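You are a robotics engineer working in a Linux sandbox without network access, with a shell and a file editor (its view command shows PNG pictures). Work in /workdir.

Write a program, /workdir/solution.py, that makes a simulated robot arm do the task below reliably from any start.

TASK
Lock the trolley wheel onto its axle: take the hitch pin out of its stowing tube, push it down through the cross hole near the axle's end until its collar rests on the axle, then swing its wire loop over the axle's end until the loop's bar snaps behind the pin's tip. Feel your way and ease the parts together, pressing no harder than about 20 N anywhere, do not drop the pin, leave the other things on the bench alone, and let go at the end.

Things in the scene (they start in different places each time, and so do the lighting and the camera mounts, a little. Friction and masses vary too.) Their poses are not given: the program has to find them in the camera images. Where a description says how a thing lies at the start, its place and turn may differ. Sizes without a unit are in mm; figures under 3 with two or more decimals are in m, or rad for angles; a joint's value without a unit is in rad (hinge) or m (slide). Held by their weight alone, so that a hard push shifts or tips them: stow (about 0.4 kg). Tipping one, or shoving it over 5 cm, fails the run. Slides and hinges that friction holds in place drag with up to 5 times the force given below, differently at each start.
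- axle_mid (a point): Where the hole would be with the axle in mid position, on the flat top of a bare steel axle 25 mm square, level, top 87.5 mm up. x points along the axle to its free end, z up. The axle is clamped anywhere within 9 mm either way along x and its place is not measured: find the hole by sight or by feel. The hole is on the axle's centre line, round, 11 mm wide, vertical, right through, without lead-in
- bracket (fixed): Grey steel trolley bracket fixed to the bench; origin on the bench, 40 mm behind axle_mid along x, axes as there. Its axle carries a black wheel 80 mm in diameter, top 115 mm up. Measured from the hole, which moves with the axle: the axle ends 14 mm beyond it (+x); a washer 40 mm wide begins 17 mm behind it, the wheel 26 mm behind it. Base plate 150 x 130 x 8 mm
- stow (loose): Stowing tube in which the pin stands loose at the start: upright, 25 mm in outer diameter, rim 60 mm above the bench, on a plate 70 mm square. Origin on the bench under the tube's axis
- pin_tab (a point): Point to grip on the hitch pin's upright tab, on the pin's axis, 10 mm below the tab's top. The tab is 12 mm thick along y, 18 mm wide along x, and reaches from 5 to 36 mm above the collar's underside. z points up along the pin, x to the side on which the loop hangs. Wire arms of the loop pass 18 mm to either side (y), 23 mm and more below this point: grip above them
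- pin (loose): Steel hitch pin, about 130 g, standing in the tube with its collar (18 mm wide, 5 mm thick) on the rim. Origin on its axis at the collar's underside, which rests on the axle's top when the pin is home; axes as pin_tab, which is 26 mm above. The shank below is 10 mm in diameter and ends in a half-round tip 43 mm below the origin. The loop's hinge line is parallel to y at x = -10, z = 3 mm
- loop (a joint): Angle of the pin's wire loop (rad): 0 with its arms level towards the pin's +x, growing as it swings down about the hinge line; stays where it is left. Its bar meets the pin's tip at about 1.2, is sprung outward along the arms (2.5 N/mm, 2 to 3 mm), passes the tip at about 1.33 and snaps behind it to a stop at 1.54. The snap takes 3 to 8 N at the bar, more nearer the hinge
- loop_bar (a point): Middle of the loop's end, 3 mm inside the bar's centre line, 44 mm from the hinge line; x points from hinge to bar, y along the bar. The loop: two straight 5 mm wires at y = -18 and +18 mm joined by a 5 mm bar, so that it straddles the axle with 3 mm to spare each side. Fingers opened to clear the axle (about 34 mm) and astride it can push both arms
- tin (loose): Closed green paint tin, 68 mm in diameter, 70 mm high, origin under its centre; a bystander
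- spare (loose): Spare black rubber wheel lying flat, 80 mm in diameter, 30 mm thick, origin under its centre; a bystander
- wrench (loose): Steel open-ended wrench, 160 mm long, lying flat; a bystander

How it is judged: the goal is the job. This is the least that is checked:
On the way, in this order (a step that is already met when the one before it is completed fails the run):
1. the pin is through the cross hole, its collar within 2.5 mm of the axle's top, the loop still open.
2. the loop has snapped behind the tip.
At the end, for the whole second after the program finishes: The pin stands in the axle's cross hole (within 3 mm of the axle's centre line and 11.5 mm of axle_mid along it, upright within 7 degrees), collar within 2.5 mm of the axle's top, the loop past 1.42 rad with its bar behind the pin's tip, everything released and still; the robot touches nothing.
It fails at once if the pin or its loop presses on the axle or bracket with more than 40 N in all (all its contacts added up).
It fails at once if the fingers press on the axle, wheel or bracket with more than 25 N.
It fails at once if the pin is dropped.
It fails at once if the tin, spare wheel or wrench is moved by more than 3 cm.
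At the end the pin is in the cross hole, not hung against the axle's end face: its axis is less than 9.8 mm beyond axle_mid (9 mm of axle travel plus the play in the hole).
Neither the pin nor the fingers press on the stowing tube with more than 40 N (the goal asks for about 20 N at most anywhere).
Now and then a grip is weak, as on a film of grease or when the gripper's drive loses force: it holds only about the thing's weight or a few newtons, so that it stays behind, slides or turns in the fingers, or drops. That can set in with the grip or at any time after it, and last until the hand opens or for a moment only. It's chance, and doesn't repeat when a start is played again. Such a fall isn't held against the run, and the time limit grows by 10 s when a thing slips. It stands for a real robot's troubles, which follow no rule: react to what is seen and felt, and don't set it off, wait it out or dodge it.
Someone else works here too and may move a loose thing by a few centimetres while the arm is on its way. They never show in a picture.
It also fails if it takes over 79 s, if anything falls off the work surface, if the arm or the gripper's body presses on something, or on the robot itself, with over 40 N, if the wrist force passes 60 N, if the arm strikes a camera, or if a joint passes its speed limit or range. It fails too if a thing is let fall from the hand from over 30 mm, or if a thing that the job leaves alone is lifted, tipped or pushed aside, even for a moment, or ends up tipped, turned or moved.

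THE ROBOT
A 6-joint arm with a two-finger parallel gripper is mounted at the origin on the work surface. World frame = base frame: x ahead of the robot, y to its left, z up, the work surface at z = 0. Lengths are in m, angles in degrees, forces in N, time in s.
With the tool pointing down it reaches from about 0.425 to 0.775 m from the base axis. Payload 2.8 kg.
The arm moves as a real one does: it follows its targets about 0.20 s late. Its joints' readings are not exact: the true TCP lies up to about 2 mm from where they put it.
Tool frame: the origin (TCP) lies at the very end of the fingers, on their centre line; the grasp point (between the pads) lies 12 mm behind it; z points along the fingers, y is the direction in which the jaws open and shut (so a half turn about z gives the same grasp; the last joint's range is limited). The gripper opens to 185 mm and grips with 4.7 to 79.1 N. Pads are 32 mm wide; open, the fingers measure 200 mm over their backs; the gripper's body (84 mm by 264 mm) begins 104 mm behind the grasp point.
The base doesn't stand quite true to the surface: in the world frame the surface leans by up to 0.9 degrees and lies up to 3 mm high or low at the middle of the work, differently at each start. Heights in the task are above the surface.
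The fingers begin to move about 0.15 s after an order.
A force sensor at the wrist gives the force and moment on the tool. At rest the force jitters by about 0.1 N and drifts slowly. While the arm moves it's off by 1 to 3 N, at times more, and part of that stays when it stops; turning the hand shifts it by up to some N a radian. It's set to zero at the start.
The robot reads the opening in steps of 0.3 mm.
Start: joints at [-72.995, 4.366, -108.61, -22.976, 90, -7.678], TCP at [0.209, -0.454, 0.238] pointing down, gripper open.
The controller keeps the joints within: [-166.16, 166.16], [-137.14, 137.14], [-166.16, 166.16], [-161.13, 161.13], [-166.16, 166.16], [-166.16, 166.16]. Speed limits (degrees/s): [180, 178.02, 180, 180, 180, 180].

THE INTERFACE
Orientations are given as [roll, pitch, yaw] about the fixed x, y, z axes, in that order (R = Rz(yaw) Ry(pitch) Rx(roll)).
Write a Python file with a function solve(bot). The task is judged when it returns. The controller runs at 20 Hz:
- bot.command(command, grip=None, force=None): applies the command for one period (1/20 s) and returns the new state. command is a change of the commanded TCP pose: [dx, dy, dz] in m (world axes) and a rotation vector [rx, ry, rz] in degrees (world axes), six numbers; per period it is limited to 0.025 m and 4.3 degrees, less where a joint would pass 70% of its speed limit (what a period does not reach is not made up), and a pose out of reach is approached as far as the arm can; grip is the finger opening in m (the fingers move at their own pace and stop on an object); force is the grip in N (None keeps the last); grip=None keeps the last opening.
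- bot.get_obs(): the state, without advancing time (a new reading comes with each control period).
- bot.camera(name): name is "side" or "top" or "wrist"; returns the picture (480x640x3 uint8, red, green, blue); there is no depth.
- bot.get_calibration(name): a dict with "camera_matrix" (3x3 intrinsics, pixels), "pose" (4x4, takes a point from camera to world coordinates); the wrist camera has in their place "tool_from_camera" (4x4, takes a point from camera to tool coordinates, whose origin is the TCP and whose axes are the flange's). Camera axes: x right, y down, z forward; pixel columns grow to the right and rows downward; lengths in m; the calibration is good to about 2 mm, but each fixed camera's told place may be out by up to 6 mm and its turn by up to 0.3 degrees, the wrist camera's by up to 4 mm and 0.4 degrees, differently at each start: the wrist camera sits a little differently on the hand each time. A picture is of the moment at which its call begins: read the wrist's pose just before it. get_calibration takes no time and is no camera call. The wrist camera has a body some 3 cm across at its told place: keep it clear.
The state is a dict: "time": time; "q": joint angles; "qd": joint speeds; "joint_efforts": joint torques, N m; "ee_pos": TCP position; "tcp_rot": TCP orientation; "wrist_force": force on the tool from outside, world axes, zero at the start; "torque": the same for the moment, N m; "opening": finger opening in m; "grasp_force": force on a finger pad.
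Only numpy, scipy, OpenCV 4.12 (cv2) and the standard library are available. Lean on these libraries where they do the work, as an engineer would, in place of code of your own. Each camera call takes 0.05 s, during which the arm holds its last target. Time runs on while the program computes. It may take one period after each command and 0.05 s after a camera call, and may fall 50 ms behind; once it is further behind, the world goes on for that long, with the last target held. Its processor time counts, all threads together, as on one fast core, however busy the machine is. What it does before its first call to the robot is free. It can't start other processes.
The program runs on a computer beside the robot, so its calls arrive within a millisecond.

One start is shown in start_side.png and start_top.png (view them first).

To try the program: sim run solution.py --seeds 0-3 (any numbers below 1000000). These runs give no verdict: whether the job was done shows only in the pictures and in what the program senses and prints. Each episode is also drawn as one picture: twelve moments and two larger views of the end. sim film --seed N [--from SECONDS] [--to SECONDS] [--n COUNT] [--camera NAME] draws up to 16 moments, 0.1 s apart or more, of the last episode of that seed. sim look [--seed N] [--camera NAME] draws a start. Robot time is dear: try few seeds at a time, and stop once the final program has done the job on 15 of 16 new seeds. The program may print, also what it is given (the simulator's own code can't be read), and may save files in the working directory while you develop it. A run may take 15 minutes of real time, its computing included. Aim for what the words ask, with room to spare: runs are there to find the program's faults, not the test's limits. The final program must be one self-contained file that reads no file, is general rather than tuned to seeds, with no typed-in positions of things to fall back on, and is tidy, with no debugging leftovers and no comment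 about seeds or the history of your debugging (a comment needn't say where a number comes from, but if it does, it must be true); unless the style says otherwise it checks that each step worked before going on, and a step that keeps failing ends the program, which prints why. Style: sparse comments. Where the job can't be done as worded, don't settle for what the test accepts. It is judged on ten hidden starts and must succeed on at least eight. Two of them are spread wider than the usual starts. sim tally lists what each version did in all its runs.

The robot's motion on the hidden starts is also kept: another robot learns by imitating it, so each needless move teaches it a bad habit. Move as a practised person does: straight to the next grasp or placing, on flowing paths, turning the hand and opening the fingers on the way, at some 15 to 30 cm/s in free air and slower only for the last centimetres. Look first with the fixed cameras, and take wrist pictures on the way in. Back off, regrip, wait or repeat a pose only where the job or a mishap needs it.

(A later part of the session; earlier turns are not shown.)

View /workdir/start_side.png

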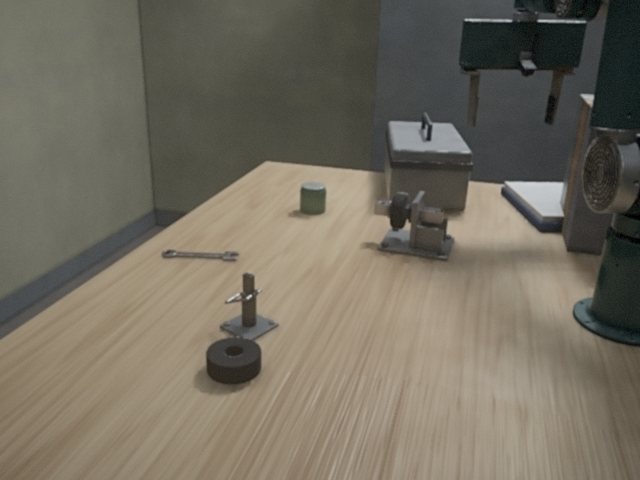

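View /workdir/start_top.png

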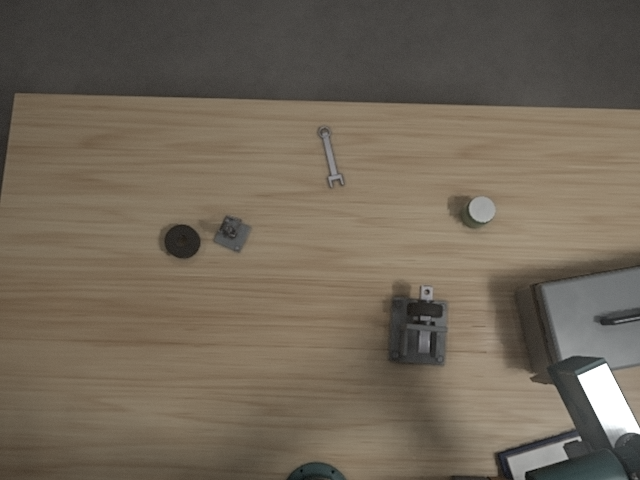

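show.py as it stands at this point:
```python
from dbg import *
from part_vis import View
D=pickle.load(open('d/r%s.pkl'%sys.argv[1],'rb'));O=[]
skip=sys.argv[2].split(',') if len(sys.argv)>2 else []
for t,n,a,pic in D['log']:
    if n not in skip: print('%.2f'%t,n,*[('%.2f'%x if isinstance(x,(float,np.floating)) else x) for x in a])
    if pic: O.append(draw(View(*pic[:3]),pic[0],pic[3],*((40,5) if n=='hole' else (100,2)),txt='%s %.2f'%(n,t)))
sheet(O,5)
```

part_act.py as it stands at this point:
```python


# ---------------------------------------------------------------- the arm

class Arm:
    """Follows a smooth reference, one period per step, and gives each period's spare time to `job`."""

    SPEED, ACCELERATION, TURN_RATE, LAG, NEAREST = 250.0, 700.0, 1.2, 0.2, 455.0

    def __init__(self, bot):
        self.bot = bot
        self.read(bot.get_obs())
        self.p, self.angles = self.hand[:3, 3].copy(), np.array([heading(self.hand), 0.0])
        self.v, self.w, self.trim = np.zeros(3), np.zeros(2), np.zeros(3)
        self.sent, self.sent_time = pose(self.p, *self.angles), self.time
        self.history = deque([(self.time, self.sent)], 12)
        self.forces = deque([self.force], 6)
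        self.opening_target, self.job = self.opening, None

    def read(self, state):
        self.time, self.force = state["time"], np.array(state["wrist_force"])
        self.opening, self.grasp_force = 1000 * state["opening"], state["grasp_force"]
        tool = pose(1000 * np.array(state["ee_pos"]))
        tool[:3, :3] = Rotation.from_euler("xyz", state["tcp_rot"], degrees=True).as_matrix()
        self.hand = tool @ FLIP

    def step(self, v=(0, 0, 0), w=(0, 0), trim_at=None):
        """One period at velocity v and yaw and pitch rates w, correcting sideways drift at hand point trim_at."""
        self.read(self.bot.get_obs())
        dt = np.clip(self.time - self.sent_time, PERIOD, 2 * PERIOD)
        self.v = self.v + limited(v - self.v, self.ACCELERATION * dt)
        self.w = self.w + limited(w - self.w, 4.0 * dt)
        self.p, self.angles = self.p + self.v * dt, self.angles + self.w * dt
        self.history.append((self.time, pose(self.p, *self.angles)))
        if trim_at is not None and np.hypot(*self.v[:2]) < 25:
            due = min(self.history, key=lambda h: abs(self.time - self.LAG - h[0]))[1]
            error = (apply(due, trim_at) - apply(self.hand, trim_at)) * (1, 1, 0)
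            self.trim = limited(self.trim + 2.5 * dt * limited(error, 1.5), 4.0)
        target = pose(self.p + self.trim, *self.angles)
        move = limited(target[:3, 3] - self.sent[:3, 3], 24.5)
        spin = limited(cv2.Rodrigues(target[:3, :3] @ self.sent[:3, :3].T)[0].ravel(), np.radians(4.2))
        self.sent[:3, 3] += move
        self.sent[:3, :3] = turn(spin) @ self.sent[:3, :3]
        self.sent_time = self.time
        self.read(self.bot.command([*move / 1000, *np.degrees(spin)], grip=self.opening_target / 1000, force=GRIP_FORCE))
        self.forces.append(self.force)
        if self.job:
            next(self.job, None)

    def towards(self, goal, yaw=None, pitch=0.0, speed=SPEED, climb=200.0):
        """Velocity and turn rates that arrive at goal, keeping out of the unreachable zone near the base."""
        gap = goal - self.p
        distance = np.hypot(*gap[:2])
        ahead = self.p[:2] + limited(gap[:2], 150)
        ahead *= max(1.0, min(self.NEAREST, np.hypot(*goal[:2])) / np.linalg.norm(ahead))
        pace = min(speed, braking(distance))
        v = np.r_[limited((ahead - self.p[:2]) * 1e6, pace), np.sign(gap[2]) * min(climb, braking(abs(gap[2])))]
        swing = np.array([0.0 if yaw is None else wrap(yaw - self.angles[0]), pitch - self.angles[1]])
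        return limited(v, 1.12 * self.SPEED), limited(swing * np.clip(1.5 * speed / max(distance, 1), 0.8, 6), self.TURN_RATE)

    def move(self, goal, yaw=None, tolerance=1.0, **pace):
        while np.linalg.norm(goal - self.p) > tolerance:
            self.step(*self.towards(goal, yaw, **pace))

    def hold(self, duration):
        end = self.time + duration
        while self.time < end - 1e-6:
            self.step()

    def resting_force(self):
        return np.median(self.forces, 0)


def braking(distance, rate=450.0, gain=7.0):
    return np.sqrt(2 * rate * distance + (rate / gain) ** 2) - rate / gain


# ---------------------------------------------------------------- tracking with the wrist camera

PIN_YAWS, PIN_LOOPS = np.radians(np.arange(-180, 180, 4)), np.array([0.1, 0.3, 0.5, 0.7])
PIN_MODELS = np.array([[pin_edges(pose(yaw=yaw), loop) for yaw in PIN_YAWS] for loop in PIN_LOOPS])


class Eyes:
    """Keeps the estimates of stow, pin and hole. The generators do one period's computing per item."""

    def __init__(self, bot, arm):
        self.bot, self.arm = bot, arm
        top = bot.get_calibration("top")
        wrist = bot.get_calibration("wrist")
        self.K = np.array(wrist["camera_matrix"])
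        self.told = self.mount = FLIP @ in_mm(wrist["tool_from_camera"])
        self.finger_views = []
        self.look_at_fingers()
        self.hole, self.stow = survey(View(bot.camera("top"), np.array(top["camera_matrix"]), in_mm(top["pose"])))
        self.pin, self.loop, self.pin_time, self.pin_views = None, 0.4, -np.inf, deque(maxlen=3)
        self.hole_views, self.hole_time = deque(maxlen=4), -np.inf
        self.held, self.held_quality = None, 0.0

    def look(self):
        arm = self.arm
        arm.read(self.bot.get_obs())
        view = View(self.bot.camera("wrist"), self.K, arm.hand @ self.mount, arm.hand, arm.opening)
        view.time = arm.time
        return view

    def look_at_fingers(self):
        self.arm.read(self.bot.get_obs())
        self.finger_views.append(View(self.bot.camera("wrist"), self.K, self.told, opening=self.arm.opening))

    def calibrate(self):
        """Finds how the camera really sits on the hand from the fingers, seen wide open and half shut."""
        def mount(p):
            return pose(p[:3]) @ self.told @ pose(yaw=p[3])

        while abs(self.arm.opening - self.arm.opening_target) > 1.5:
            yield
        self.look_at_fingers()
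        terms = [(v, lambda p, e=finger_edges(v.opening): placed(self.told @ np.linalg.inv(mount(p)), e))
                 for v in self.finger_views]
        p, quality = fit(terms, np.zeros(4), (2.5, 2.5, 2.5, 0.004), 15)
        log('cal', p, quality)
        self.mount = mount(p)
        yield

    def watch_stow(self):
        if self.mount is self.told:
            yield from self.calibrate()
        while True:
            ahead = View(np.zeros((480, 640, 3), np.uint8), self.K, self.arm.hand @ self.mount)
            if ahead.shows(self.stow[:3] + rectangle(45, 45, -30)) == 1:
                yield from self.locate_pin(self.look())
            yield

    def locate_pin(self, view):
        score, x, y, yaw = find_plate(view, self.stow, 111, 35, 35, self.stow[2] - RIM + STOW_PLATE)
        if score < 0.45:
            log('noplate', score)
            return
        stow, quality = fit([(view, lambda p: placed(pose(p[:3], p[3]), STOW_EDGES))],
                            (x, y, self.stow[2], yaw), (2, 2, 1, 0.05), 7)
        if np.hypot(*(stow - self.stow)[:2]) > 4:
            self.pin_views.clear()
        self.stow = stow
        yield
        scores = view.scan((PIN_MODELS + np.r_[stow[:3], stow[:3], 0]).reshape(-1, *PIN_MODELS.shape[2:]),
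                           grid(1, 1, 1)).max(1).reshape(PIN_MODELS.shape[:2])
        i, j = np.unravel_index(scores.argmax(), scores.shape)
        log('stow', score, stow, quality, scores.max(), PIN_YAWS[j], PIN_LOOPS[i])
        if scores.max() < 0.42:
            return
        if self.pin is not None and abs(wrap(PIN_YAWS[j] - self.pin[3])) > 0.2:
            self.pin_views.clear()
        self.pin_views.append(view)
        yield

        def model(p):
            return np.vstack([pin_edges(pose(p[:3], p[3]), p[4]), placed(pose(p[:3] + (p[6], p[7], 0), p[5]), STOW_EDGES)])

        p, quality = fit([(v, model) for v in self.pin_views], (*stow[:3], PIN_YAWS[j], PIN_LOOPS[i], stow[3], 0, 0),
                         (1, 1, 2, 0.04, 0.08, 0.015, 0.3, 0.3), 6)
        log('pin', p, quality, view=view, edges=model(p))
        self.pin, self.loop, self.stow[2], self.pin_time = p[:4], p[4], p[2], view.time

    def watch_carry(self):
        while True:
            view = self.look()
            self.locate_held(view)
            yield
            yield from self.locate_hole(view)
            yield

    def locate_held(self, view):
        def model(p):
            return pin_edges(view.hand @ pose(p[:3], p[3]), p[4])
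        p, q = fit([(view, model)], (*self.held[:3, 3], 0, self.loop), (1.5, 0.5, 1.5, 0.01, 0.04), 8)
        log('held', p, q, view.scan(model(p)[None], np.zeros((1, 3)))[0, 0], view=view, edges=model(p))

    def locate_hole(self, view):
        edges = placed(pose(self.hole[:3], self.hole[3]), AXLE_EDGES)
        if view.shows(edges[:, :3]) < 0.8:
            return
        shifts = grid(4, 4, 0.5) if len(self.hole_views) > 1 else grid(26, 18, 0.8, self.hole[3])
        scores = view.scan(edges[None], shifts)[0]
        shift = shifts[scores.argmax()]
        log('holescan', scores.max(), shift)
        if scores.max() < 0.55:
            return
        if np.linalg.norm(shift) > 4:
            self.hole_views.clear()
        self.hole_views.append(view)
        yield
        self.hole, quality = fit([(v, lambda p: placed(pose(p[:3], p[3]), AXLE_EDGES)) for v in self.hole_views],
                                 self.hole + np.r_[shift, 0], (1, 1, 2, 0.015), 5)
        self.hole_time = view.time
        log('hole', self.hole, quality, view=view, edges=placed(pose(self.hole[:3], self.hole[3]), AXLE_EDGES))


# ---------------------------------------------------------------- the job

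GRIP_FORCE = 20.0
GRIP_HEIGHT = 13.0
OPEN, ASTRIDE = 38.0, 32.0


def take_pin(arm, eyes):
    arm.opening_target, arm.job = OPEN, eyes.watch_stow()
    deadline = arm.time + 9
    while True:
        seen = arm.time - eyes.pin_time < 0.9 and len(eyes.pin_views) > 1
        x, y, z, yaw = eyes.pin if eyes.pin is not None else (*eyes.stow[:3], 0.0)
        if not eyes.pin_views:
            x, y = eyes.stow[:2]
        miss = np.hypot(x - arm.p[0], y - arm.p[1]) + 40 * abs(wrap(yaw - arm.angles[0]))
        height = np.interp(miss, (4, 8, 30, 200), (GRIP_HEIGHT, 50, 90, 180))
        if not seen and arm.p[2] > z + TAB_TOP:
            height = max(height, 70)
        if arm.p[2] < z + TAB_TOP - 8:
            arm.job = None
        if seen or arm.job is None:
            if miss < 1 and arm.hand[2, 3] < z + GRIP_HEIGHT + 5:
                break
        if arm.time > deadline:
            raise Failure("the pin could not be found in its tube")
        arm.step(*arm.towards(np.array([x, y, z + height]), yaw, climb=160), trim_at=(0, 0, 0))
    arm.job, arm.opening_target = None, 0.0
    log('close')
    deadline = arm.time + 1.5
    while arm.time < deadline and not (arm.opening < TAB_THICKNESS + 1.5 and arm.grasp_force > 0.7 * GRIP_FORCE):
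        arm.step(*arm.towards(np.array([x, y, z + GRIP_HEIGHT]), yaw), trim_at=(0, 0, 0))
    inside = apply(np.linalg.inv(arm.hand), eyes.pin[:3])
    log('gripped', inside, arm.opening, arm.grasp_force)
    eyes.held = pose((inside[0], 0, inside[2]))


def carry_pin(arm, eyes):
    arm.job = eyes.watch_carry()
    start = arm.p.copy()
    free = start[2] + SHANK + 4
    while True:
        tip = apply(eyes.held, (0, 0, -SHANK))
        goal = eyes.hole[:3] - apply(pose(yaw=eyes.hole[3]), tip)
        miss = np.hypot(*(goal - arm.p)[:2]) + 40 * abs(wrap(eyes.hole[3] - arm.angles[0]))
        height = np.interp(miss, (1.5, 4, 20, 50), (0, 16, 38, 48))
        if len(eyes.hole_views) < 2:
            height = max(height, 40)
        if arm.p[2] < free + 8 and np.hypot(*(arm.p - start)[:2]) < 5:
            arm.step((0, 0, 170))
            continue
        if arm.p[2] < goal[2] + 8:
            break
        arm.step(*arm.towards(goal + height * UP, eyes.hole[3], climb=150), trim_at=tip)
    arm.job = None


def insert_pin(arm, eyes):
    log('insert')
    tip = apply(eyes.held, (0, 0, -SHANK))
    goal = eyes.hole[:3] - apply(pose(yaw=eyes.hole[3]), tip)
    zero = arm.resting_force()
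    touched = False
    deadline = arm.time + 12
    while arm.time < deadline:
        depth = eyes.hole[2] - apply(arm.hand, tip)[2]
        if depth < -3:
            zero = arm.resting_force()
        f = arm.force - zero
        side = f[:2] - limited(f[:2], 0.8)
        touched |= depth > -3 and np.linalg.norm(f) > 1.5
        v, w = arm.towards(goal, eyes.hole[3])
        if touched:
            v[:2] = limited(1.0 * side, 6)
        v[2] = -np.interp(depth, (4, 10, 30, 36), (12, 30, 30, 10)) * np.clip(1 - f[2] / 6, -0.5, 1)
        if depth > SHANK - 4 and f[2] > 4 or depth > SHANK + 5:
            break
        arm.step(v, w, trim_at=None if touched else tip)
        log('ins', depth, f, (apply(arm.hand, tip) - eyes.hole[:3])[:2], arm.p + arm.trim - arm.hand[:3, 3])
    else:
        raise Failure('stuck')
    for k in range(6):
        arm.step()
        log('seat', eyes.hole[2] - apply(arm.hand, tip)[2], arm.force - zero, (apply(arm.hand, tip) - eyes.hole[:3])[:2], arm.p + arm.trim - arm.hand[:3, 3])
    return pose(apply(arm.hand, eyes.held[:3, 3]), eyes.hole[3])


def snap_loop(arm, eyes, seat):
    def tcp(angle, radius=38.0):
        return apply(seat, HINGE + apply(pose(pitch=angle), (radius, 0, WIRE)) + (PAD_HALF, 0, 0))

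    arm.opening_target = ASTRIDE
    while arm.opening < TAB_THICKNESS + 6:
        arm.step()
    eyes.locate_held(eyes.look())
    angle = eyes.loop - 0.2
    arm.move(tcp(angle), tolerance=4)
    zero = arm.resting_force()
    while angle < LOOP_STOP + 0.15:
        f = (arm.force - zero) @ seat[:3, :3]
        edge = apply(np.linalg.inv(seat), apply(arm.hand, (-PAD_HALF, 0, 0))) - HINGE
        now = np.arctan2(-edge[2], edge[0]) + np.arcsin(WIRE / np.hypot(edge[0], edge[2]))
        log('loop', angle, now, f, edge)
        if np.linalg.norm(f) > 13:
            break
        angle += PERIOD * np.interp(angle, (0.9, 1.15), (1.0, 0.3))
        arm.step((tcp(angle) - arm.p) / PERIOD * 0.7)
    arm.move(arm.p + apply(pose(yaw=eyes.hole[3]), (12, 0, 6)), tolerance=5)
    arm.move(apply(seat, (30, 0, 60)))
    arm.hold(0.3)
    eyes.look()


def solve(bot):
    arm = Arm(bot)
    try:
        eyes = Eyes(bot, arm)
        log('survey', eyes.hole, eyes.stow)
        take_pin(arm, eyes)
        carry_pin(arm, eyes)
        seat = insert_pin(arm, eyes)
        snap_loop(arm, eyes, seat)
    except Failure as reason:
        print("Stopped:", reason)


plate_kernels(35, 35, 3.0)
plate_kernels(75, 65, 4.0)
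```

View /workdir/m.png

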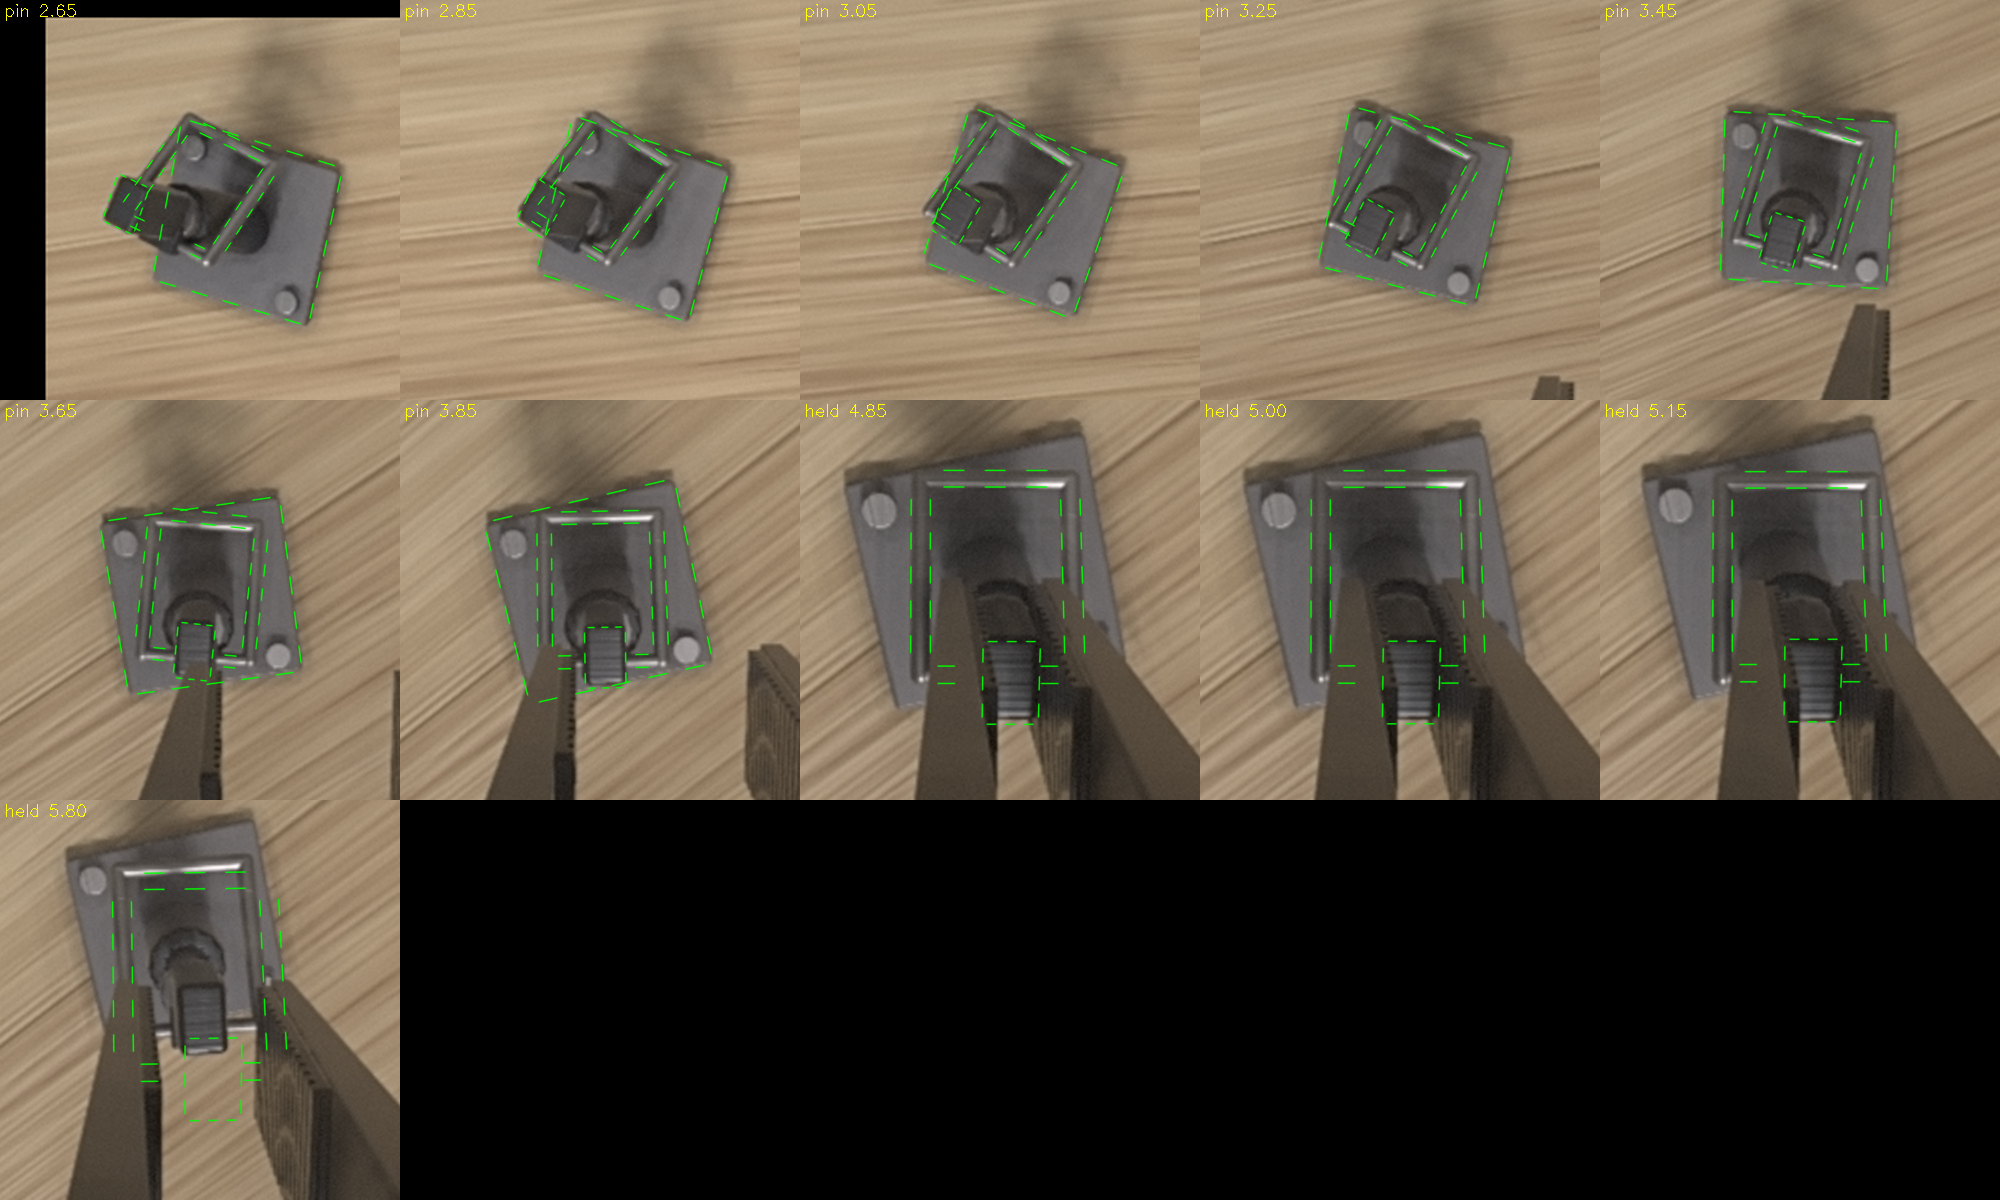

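```bash
cd /workdir; python3 - <<'E'
s=open('part_act.py').read()
s=s.replace("if arm.p[2] < goal[2] + 8:","if miss < 3 and arm.p[2] < goal[2] + 8:")
s=s.replace("""        if arm.p[2] < free + 8 and np.hypot(*(arm.p - start)[:2]) < 5:""","""        if arm.p[2] < free + 10 and np.hypot(*(arm.p - start)[:2]) < 5:""")
s=s.replace("""                yield from self.locate_pin(self.look())
""","""                yield from self.locate_pin(self.look())
                yield
                yield
""").replace("""            yield from self.locate_hole(view)
            yield
""","""            yield from self.locate_hole(view)
            yield
            yield
            yield
""")
s=s.replace("""        angle += PERIOD * np.interp(angle, (0.9, 1.15), (1.0, 0.3))
        arm.step((tcp(angle) - arm.p) / PERIOD * 0.7)""","""        angle += PERIOD * np.interp(angle, (0.9, 1.15), (1.0, 0.3))
        arm.step((tcp(angle) - arm.p) / PERIOD * 0.7)""")
open('part_act.py','w').write(s)
E
cat part_vis.py part_act.py part_log.py > dev.py; sim run dev.py --seeds 1-1 && python3 show.py 1 stow
```

```text
seed 1: ran (17.65 s)
  peaks (forces smoothed over 0.04 s; joint_speed as a share of its limit): {'wrist_N': 44.81, 'joint_speed': 0.54}
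  printed:
    record 1
seed 1 drawn, picture: /workdir/pics/film_4_1.png
1 run
0.00 survey [562.11 -53.16  87.5    0.44] [630.   189.    60.    -0.52]
1.15 cal [ 2.88 -2.89 -4.36  0.  ] 1.48
2.65 pin [635.76 177.03  60.11  -0.59   0.49  -0.45  -0.15  -0.04] 0.59
2.95 pin [636.56 178.92  58.09  -0.57   0.59  -0.47  -0.22   0.09] 0.51
3.25 pin [636.54 179.51  56.52  -0.67   0.47  -0.45  -0.34   0.  ] 0.55
3.55 pin [636.33 179.71  55.9   -0.66   0.47  -0.45  -0.23  -0.06] 0.52
3.85 pin [636.08 179.86  55.52  -0.66   0.45  -0.44  -0.24  -0.08] 0.58
4.45 close
4.80 gripped [  0.9   -0.61 -14.37] 11.86 19.93
4.85 held [  1.15  -0.13 -13.69  -0.     0.41] 0.65 0.42
5.10 held [  1.91  -0.12 -13.8   -0.     0.45] 0.64 0.43
5.35 held [  1.85  -0.11 -14.14  -0.     0.45] 0.69 0.46
5.60 held [  1.85  -0.16 -14.11  -0.     0.45] 0.56 0.42
5.85 held [  1.85  -0.12 -13.98  -0.     0.45] 0.89 0.53
6.10 held [  1.84  -0.12 -14.01  -0.     0.44] 0.98 0.51
6.20 holescan 0.94 [ 4.99 -9.58  0.  ]
6.25 hole [567.   -62.62  87.5    0.44] 1.15
6.40 held [  1.91  -0.12 -13.96  -0.     0.45] 0.95 0.53
6.50 holescan 0.80 [-0.91 -0.88  0.  ]
6.55 hole [566.37 -63.35  86.54   0.44] 1.08
6.70 held [  1.91  -0.04 -13.89  -0.     0.45] 0.76 0.48
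6.95 held [  1.84   0.05 -14.89  -0.     0.45] 0.66 0.38
7.05 holescan 0.52 [-1. -1.  0.]
7.10 insert
7.15 ins -20.77 [-0.12  0.28 -0.14] [0.12 1.99] [ -0.74  -2.57 -11.27]
7.20 ins -17.25 [ 0.09  0.54 -0.02] [-0.18  1.23] [-0.47 -1.98 -8.28]
7.25 ins -13.65 [-0.15  0.03 -0.69] [-0.64  0.72] [-0.05 -1.6  -5.81]
7.30 ins -10.59 [ 0.06 -0.17 -0.54] [-0.83  0.29] [ 0.2  -1.25 -4.29]
7.35 ins -8.47 [ 0.01 -0.36 -0.2 ] [-0.73 -0.09] [ 0.23 -0.91 -3.62]
7.40 ins -7.19 [-0.17 -0.21  0.17] [-0.43 -0.4 ] [ 0.07 -0.59 -3.44]
7.45 ins -6.44 [ 0.22 -0.02  0.3 ] [-0.15 -0.63] [-0.11 -0.32 -3.44]
7.50 ins -5.87 [0.23 0.21 0.57] [ 0.06 -0.78] [-0.28 -0.1  -3.42]
7.55 ins -5.30 [0.04 0.21 0.48] [ 0.19 -0.84] [-0.4   0.05 -3.38]
7.60 ins -4.71 [-0.02  0.04  0.06] [ 0.2  -0.83] [-0.43  0.16 -3.33]
7.65 ins -4.06 [ 0.05  0.18 -0.01] [ 0.22 -0.84] [-0.48  0.26 -3.29]
7.70 ins -3.43 [ 0.02 -0.12  0.  ] [ 0.17 -0.84] [-0.47  0.38 -3.23]
7.75 ins -2.77 [ 0.08 -0.09  0.07] [ 0.12 -0.81] [-0.45  0.46 -3.17]
7.80 ins -2.12 [-0.   -0.28  0.33] [ 0.11 -0.8 ] [-0.45  0.54 -3.14]
7.85 ins -1.52 [-0.15  0.01  0.43] [ 0.04 -0.8 ] [-0.4   0.65 -3.05]
7.90 ins -0.87 [-0.19  0.29  0.01] [-0.01 -0.78] [-0.36  0.73 -3.03]
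7.95 ins -0.25 [-0.02  0.02  0.03] [-0.04 -0.77] [-0.33  0.81 -3.02]
8.00 ins 0.35 [0.23 0.01 0.13] [-0.06 -0.78] [-0.3   0.92 -3.02]
8.05 ins 0.94 [-0.    0.15  0.25] [-0.11 -0.75] [-0.25  0.99 -2.98]
8.10 ins 1.56 [-0.15  0.3  -0.08] [-0.11 -0.75] [-0.23  1.08 -3.  ]
8.15 ins 2.14 [-0.16  0.11  0.21] [-0.13 -0.75] [-0.2   1.18 -3.  ]
8.20 ins 2.72 [0.1  0.02 0.15] [-0.12 -0.76] [-0.19  1.28 -3.  ]
8.25 ins 3.30 [ 0.09  0.41 -0.13] [-0.15 -0.77] [-0.15  1.38 -2.98]
8.30 ins 3.92 [-0.23  0.14 -0.08] [-0.11 -0.74] [-0.17  1.45 -3.02]
8.35 ins 4.48 [-0.19  0.18  0.24] [-0.15 -0.73] [-0.12  1.53 -3.04]
8.40 ins 5.11 [-0.13  0.01 -0.01] [-0.14 -0.75] [-0.11  1.64 -3.21]
8.45 ins 5.71 [0.14 0.06 0.14] [-0.1  -0.71] [-0.13  1.7  -3.47]
8.50 ins 6.28 [ 0.14  0.07 -0.14] [-0.09 -0.53] [-0.13  1.6  -3.74]
8.55 ins 6.95 [-0.59 -0.67  0.49] [-0.1  -0.35] [-0.11  1.48 -3.97]
8.60 ins 7.68 [-1.44 -1.76  0.97] [-0.1  -0.25] [-0.16  1.32 -4.15]
8.65 ins 8.47 [-1.79 -2.52  0.63] [-0.1  -0.23] [-0.23  1.18 -4.42]
8.70 ins 9.34 [-1.8  -3.04  0.75] [-0.09 -0.17] [-0.31  0.99 -4.76]
8.75 ins 10.22 [-1.84 -3.55  0.78] [-0.09 -0.16] [-0.38  0.83 -5.09]
8.80 ins 11.20 [-1.69 -3.89  1.05] [-0.11 -0.14] [-0.43  0.64 -5.28]
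8.85 ins 12.24 [-1.93 -4.26  1.  ] [-0.12 -0.13] [-0.5   0.46 -5.41]
8.90 ins 13.37 [-1.79 -4.61  1.19] [-0.15 -0.11] [-0.54  0.24 -5.4 ]
8.95 ins 14.57 [-2.02 -4.74  0.98] [-0.19 -0.11] [-0.59  0.04 -5.48]
9.00 ins 15.75 [-1.92 -4.76  0.92] [-0.25 -0.13] [-0.61 -0.14 -5.5 ]
9.05 ins 17.00 [-1.78 -5.13  1.07] [-0.28 -0.12] [-0.65 -0.37 -5.53]
9.10 ins 18.21 [-1.46 -5.24  1.06] [-0.33 -0.09] [-0.66 -0.62 -5.53]
9.15 ins 19.44 [-1.82 -5.61  1.24] [-0.32 -0.11] [-0.74 -0.85 -5.54]
9.20 ins 20.62 [-1.62 -5.68  1.62] [-0.39 -0.18] [-0.75 -1.04 -5.4 ]
9.25 ins 21.86 [-1.47 -5.41  1.53] [-0.43 -0.2 ] [-0.77 -1.25 -5.32]
9.30 ins 23.06 [-1.31 -5.49  1.39] [-0.45 -0.21] [-0.8  -1.49 -5.3 ]
9.35 ins 24.22 [-1.38 -5.49  1.37] [-0.48 -0.23] [-0.83 -1.7  -5.3 ]
9.40 ins 25.38 [-1.66 -6.06  1.42] [-0.51 -0.27] [-0.87 -1.94 -5.3 ]
9.45 ins 26.53 [-1.67 -5.91  1.09] [-0.52 -0.27] [-0.93 -2.2  -5.41]
9.50 ins 27.64 [-1.67 -6.02  1.45] [-0.56 -0.31] [-0.96 -2.43 -5.39]
9.55 ins 28.80 [-1.54 -6.21  1.28] [-0.57 -0.32] [-1.02 -2.69 -5.43]
9.60 ins 29.95 [-1.37 -6.07  1.58] [-0.58 -0.33] [-1.06 -2.95 -5.41]
9.65 ins 31.07 [-1.52 -5.92  1.7 ] [-0.65 -0.46] [-1.05 -3.06 -5.18]
9.70 ins 32.25 [-1.14 -5.56  1.3 ] [-0.75 -0.55] [-1.01 -3.21 -4.86]
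9.75 ins 33.45 [-0.67 -4.37  1.15] [-0.84 -0.62] [-0.96 -3.31 -4.47]
9.80 ins 34.58 [-0.42 -3.17  1.07] [-0.99 -0.76] [-0.84 -3.26 -3.97]
9.85 ins 35.69 [-0.18 -1.47  0.71] [-1.13 -0.76] [-0.72 -3.24 -3.39]
9.90 ins 36.76 [ 0.06 -0.53  0.22] [-1.25 -0.93] [-0.6  -3.02 -2.96]
9.95 ins 37.67 [-0.14  0.16 -0.21] [-1.4  -1.38] [-0.46 -2.57 -2.69]
10.00 ins 38.44 [-0.14  0.08 -0.33] [-1.37 -1.73] [-0.47 -2.19 -2.61]
10.05 ins 39.02 [ 0.73  1.31 -0.05] [-1.21 -1.84] [-0.58 -2.01 -2.71]
10.10 ins 39.42 [0.66 2.39 0.74] [-1.16 -1.88] [-0.6  -1.86 -2.66]
10.15 ins 39.91 [0.51 3.33 0.56] [-1.17 -1.89] [-0.57 -1.71 -2.61]
10.20 ins 40.41 [0.56 4.14 1.03] [-1.15 -1.94] [-0.56 -1.49 -2.55]
10.25 ins 40.88 [0.8  4.78 1.  ] [-1.16 -1.97] [-0.52 -1.26 -2.48]
10.30 ins 41.37 [0.63 5.21 1.06] [-1.14 -1.97] [-0.51 -1.03 -2.45]
10.35 ins 41.80 [0.76 5.28 1.03] [-1.16 -1.97] [-0.46 -0.81 -2.38]
10.40 ins 42.29 [0.48 5.28 1.14] [-1.16 -1.97] [-0.44 -0.59 -2.36]
10.45 ins 42.71 [0.61 5.52 1.  ] [-1.16 -1.97] [-0.42 -0.35 -2.35]
10.50 ins 43.14 [0.53 5.58 1.33] [-1.18 -1.95] [-0.38 -0.13 -2.31]
10.55 ins 43.58 [0.59 5.51 1.1 ] [-1.15 -1.97] [-0.38  0.13 -2.33]
10.60 ins 43.96 [0.53 5.44 0.97] [-1.15 -1.94] [-0.35  0.34 -2.33]
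10.65 ins 44.38 [0.73 5.47 0.99] [-1.16 -1.99] [-0.31  0.61 -2.34]
10.70 ins 44.79 [0.47 5.5  1.04] [-1.15 -1.98] [-0.3   0.84 -2.35]
10.75 ins 45.19 [0.41 5.43 1.18] [-0.91 -1.98] [-0.48  1.07 -2.59]
10.80 seat 45.36 [-7.22  8.25 13.08] [-0.68 -2.04] [-0.67  1.11 -2.59]
10.85 seat 45.36 [-9.38  8.56 16.45] [-0.5  -2.02] [-0.81  1.09 -2.58]
10.90 seat 45.39 [-10.24   9.    17.59] [-0.42 -2.05] [-0.87  1.12 -2.55]
10.95 seat 45.39 [-11.59   9.56  19.42] [-0.32 -2.03] [-0.95  1.09 -2.55]
11.00 seat 45.41 [-12.28   9.55  20.04] [-0.32 -2.05] [-0.94  1.11 -2.53]
11.05 seat 45.43 [-12.55   9.86  20.37] [-0.33 -2.02] [-0.93  1.09 -2.51]
11.30 held [  1.91   0.63 -13.93   0.01   0.45] 0.77 0.58
11.90 loop 0.25 0.28 [0.25 0.25 0.67] [25.65  0.58 -4.87]
11.95 loop 0.30 0.27 [ 0.3  -0.32  0.46] [28.49  0.67 -5.33]
12.00 loop 0.35 0.26 [ 0.25 -0.68  0.08] [30.95  0.7  -5.61]
12.05 loop 0.40 0.25 [ 0.42 -0.29  0.56] [33.11  0.66 -6.02]
12.10 loop 0.45 0.27 [ 0.88 -0.08  0.28] [34.5   0.78 -7.06]
12.15 loop 0.50 0.32 [ 0.46 -0.12  0.45] [34.85  1.24 -8.81]
12.20 loop 0.55 0.37 [-0.23  0.55 -0.49] [ 34.74   1.59 -10.78]
12.25 loop 0.60 0.39 [-0.05  0.09  0.05] [ 35.48   1.07 -11.76]
12.30 loop 0.65 0.39 [ 0.44 -0.41  0.99] [ 36.48   0.34 -12.27]
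12.35 loop 0.70 0.41 [ 0.51 -0.71  0.77] [ 36.82   0.09 -13.21]
12.40 loop 0.75 0.46 [ 0.17 -0.58  0.95] [ 36.21   0.54 -14.95]
12.45 loop 0.80 0.51 [ 0.22 -0.26  0.7 ] [ 35.17   1.31 -17.01]
12.50 loop 0.85 0.57 [0.45 0.3  1.54] [ 34.13   2.06 -19.03]
12.55 loop 0.90 0.62 [ 0.99 -0.34  1.8 ] [ 33.08   2.38 -20.71]
12.60 loop 0.95 0.68 [ 0.97 -0.12  1.6 ] [ 31.77   2.37 -22.32]
12.65 loop 1.00 0.73 [ 1.23 -0.15  1.56] [ 30.32   2.22 -23.86]
12.70 loop 1.03 0.79 [ 1.06 -0.13  1.6 ] [ 28.76   2.06 -25.38]
12.75 loop 1.06 0.84 [ 0.83 -0.07  1.14] [ 27.14   1.9  -26.8 ]
12.80 loop 1.09 0.90 [1.42 0.06 0.71] [ 25.63   1.8  -28.12]
12.85 loop 1.11 0.94 [1.63 0.33 0.65] [ 24.21   1.66 -29.2 ]
12.90 loop 1.13 0.99 [2.01 0.18 0.57] [ 22.94   1.5  -30.12]
12.95 loop 1.15 1.02 [1.54 0.47 0.94] [ 21.87   1.41 -30.84]
13.00 loop 1.17 1.05 [1.28 0.06 0.78] [ 20.92   1.33 -31.44]
13.05 loop 1.18 1.08 [1.31 0.62 0.71] [ 20.09   1.24 -31.93]
13.10 loop 1.20 1.10 [1.42 0.69 0.57] [ 19.36   1.19 -32.38]
13.15 loop 1.21 1.12 [1.38 0.62 0.64] [ 18.71   1.17 -32.79]
13.20 loop 1.23 1.14 [1.24 0.1  0.83] [ 18.13   1.13 -33.11]
13.25 loop 1.24 1.15 [1.64 0.11 0.87] [ 17.54   1.05 -33.44]
13.30 loop 1.26 1.17 [1.51 0.19 0.95] [ 16.96   1.02 -33.8 ]
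13.35 loop 1.27 1.19 [ 1.49 -0.12  0.84] [ 16.38   1.05 -34.16]
13.40 loop 1.29 1.21 [ 1.21 -0.22  0.95] [ 15.81   1.08 -34.53]
13.45 loop 1.30 1.23 [ 1.06 -0.34  1.08] [ 15.21   1.12 -34.9 ]
13.50 loop 1.32 1.24 [ 1.09 -0.03  1.16] [ 14.65   1.15 -35.25]
13.55 loop 1.33 1.26 [ 1.25 -0.11  1.21] [ 14.1    1.17 -35.58]
13.60 loop 1.35 1.28 [ 1.61 -0.31  1.11] [ 13.54   1.23 -35.95]
13.65 loop 1.36 1.29 [ 2.6  -0.32  1.29] [ 13.05   1.23 -36.24]
13.70 loop 1.38 1.30 [ 3.34 -0.26  1.23] [ 12.66   1.22 -36.45]
13.75 loop 1.39 1.31 [ 4.41 -0.62  1.48] [ 12.26   1.27 -36.72]
13.80 loop 1.41 1.32 [ 5.4  -0.79  0.83] [ 11.87   1.36 -36.85]
13.85 loop 1.42 1.33 [ 6.94 -0.84 -0.4 ] [ 11.5    1.41 -36.79]
13.90 loop 1.44 1.34 [ 8.   -0.88 -1.2 ] [ 11.24   1.49 -36.68]
13.95 loop 1.45 1.35 [ 8.54 -0.86 -1.88] [ 10.87   1.6  -36.73]
14.00 loop 1.47 1.36 [ 8.49 -1.2  -2.03] [ 10.38   1.68 -36.89]
14.05 loop 1.48 1.38 [ 5.91 -1.12 -0.63] [  9.68   1.73 -37.13]
14.10 loop 1.50 1.41 [ 3.52 -0.94 -0.25] [  8.74   1.8  -37.5 ]
14.15 loop 1.51 1.43 [ 1.8  -0.87  0.4 ] [  7.75   1.85 -37.87]
14.20 loop 1.53 1.46 [ 0.62 -0.12  0.72] [  6.81   1.92 -38.15]
14.25 loop 1.54 1.48 [ 0.42 -0.35  0.46] [  6.1    1.92 -38.21]
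14.30 loop 1.56 1.49 [0.9  0.07 0.34] [  5.61   1.82 -38.08]
14.35 loop 1.57 1.50 [1.16 0.09 0.31] [  5.27   1.68 -37.83]
14.40 loop 1.59 1.51 [1.47 0.37 0.11] [  4.87   1.6  -37.62]
14.45 loop 1.60 1.52 [ 1.28  0.73 -0.3 ] [  4.32   1.49 -37.55]
14.50 loop 1.62 1.54 [ 1.53  0.81 -0.72] [  3.78   1.5  -37.54]
14.55 loop 1.63 1.55 [ 1.58  0.69 -0.57] [  3.19   1.47 -37.54]
14.60 loop 1.65 1.57 [ 1.95  0.65 -0.73] [  2.64   1.44 -37.51]
14.65 loop 1.66 1.58 [ 2.42  0.44 -0.99] [  2.1    1.42 -37.49]
14.70 loop 1.68 1.59 [ 5.43  0.44 -2.35] [  1.64   1.45 -37.47]
```

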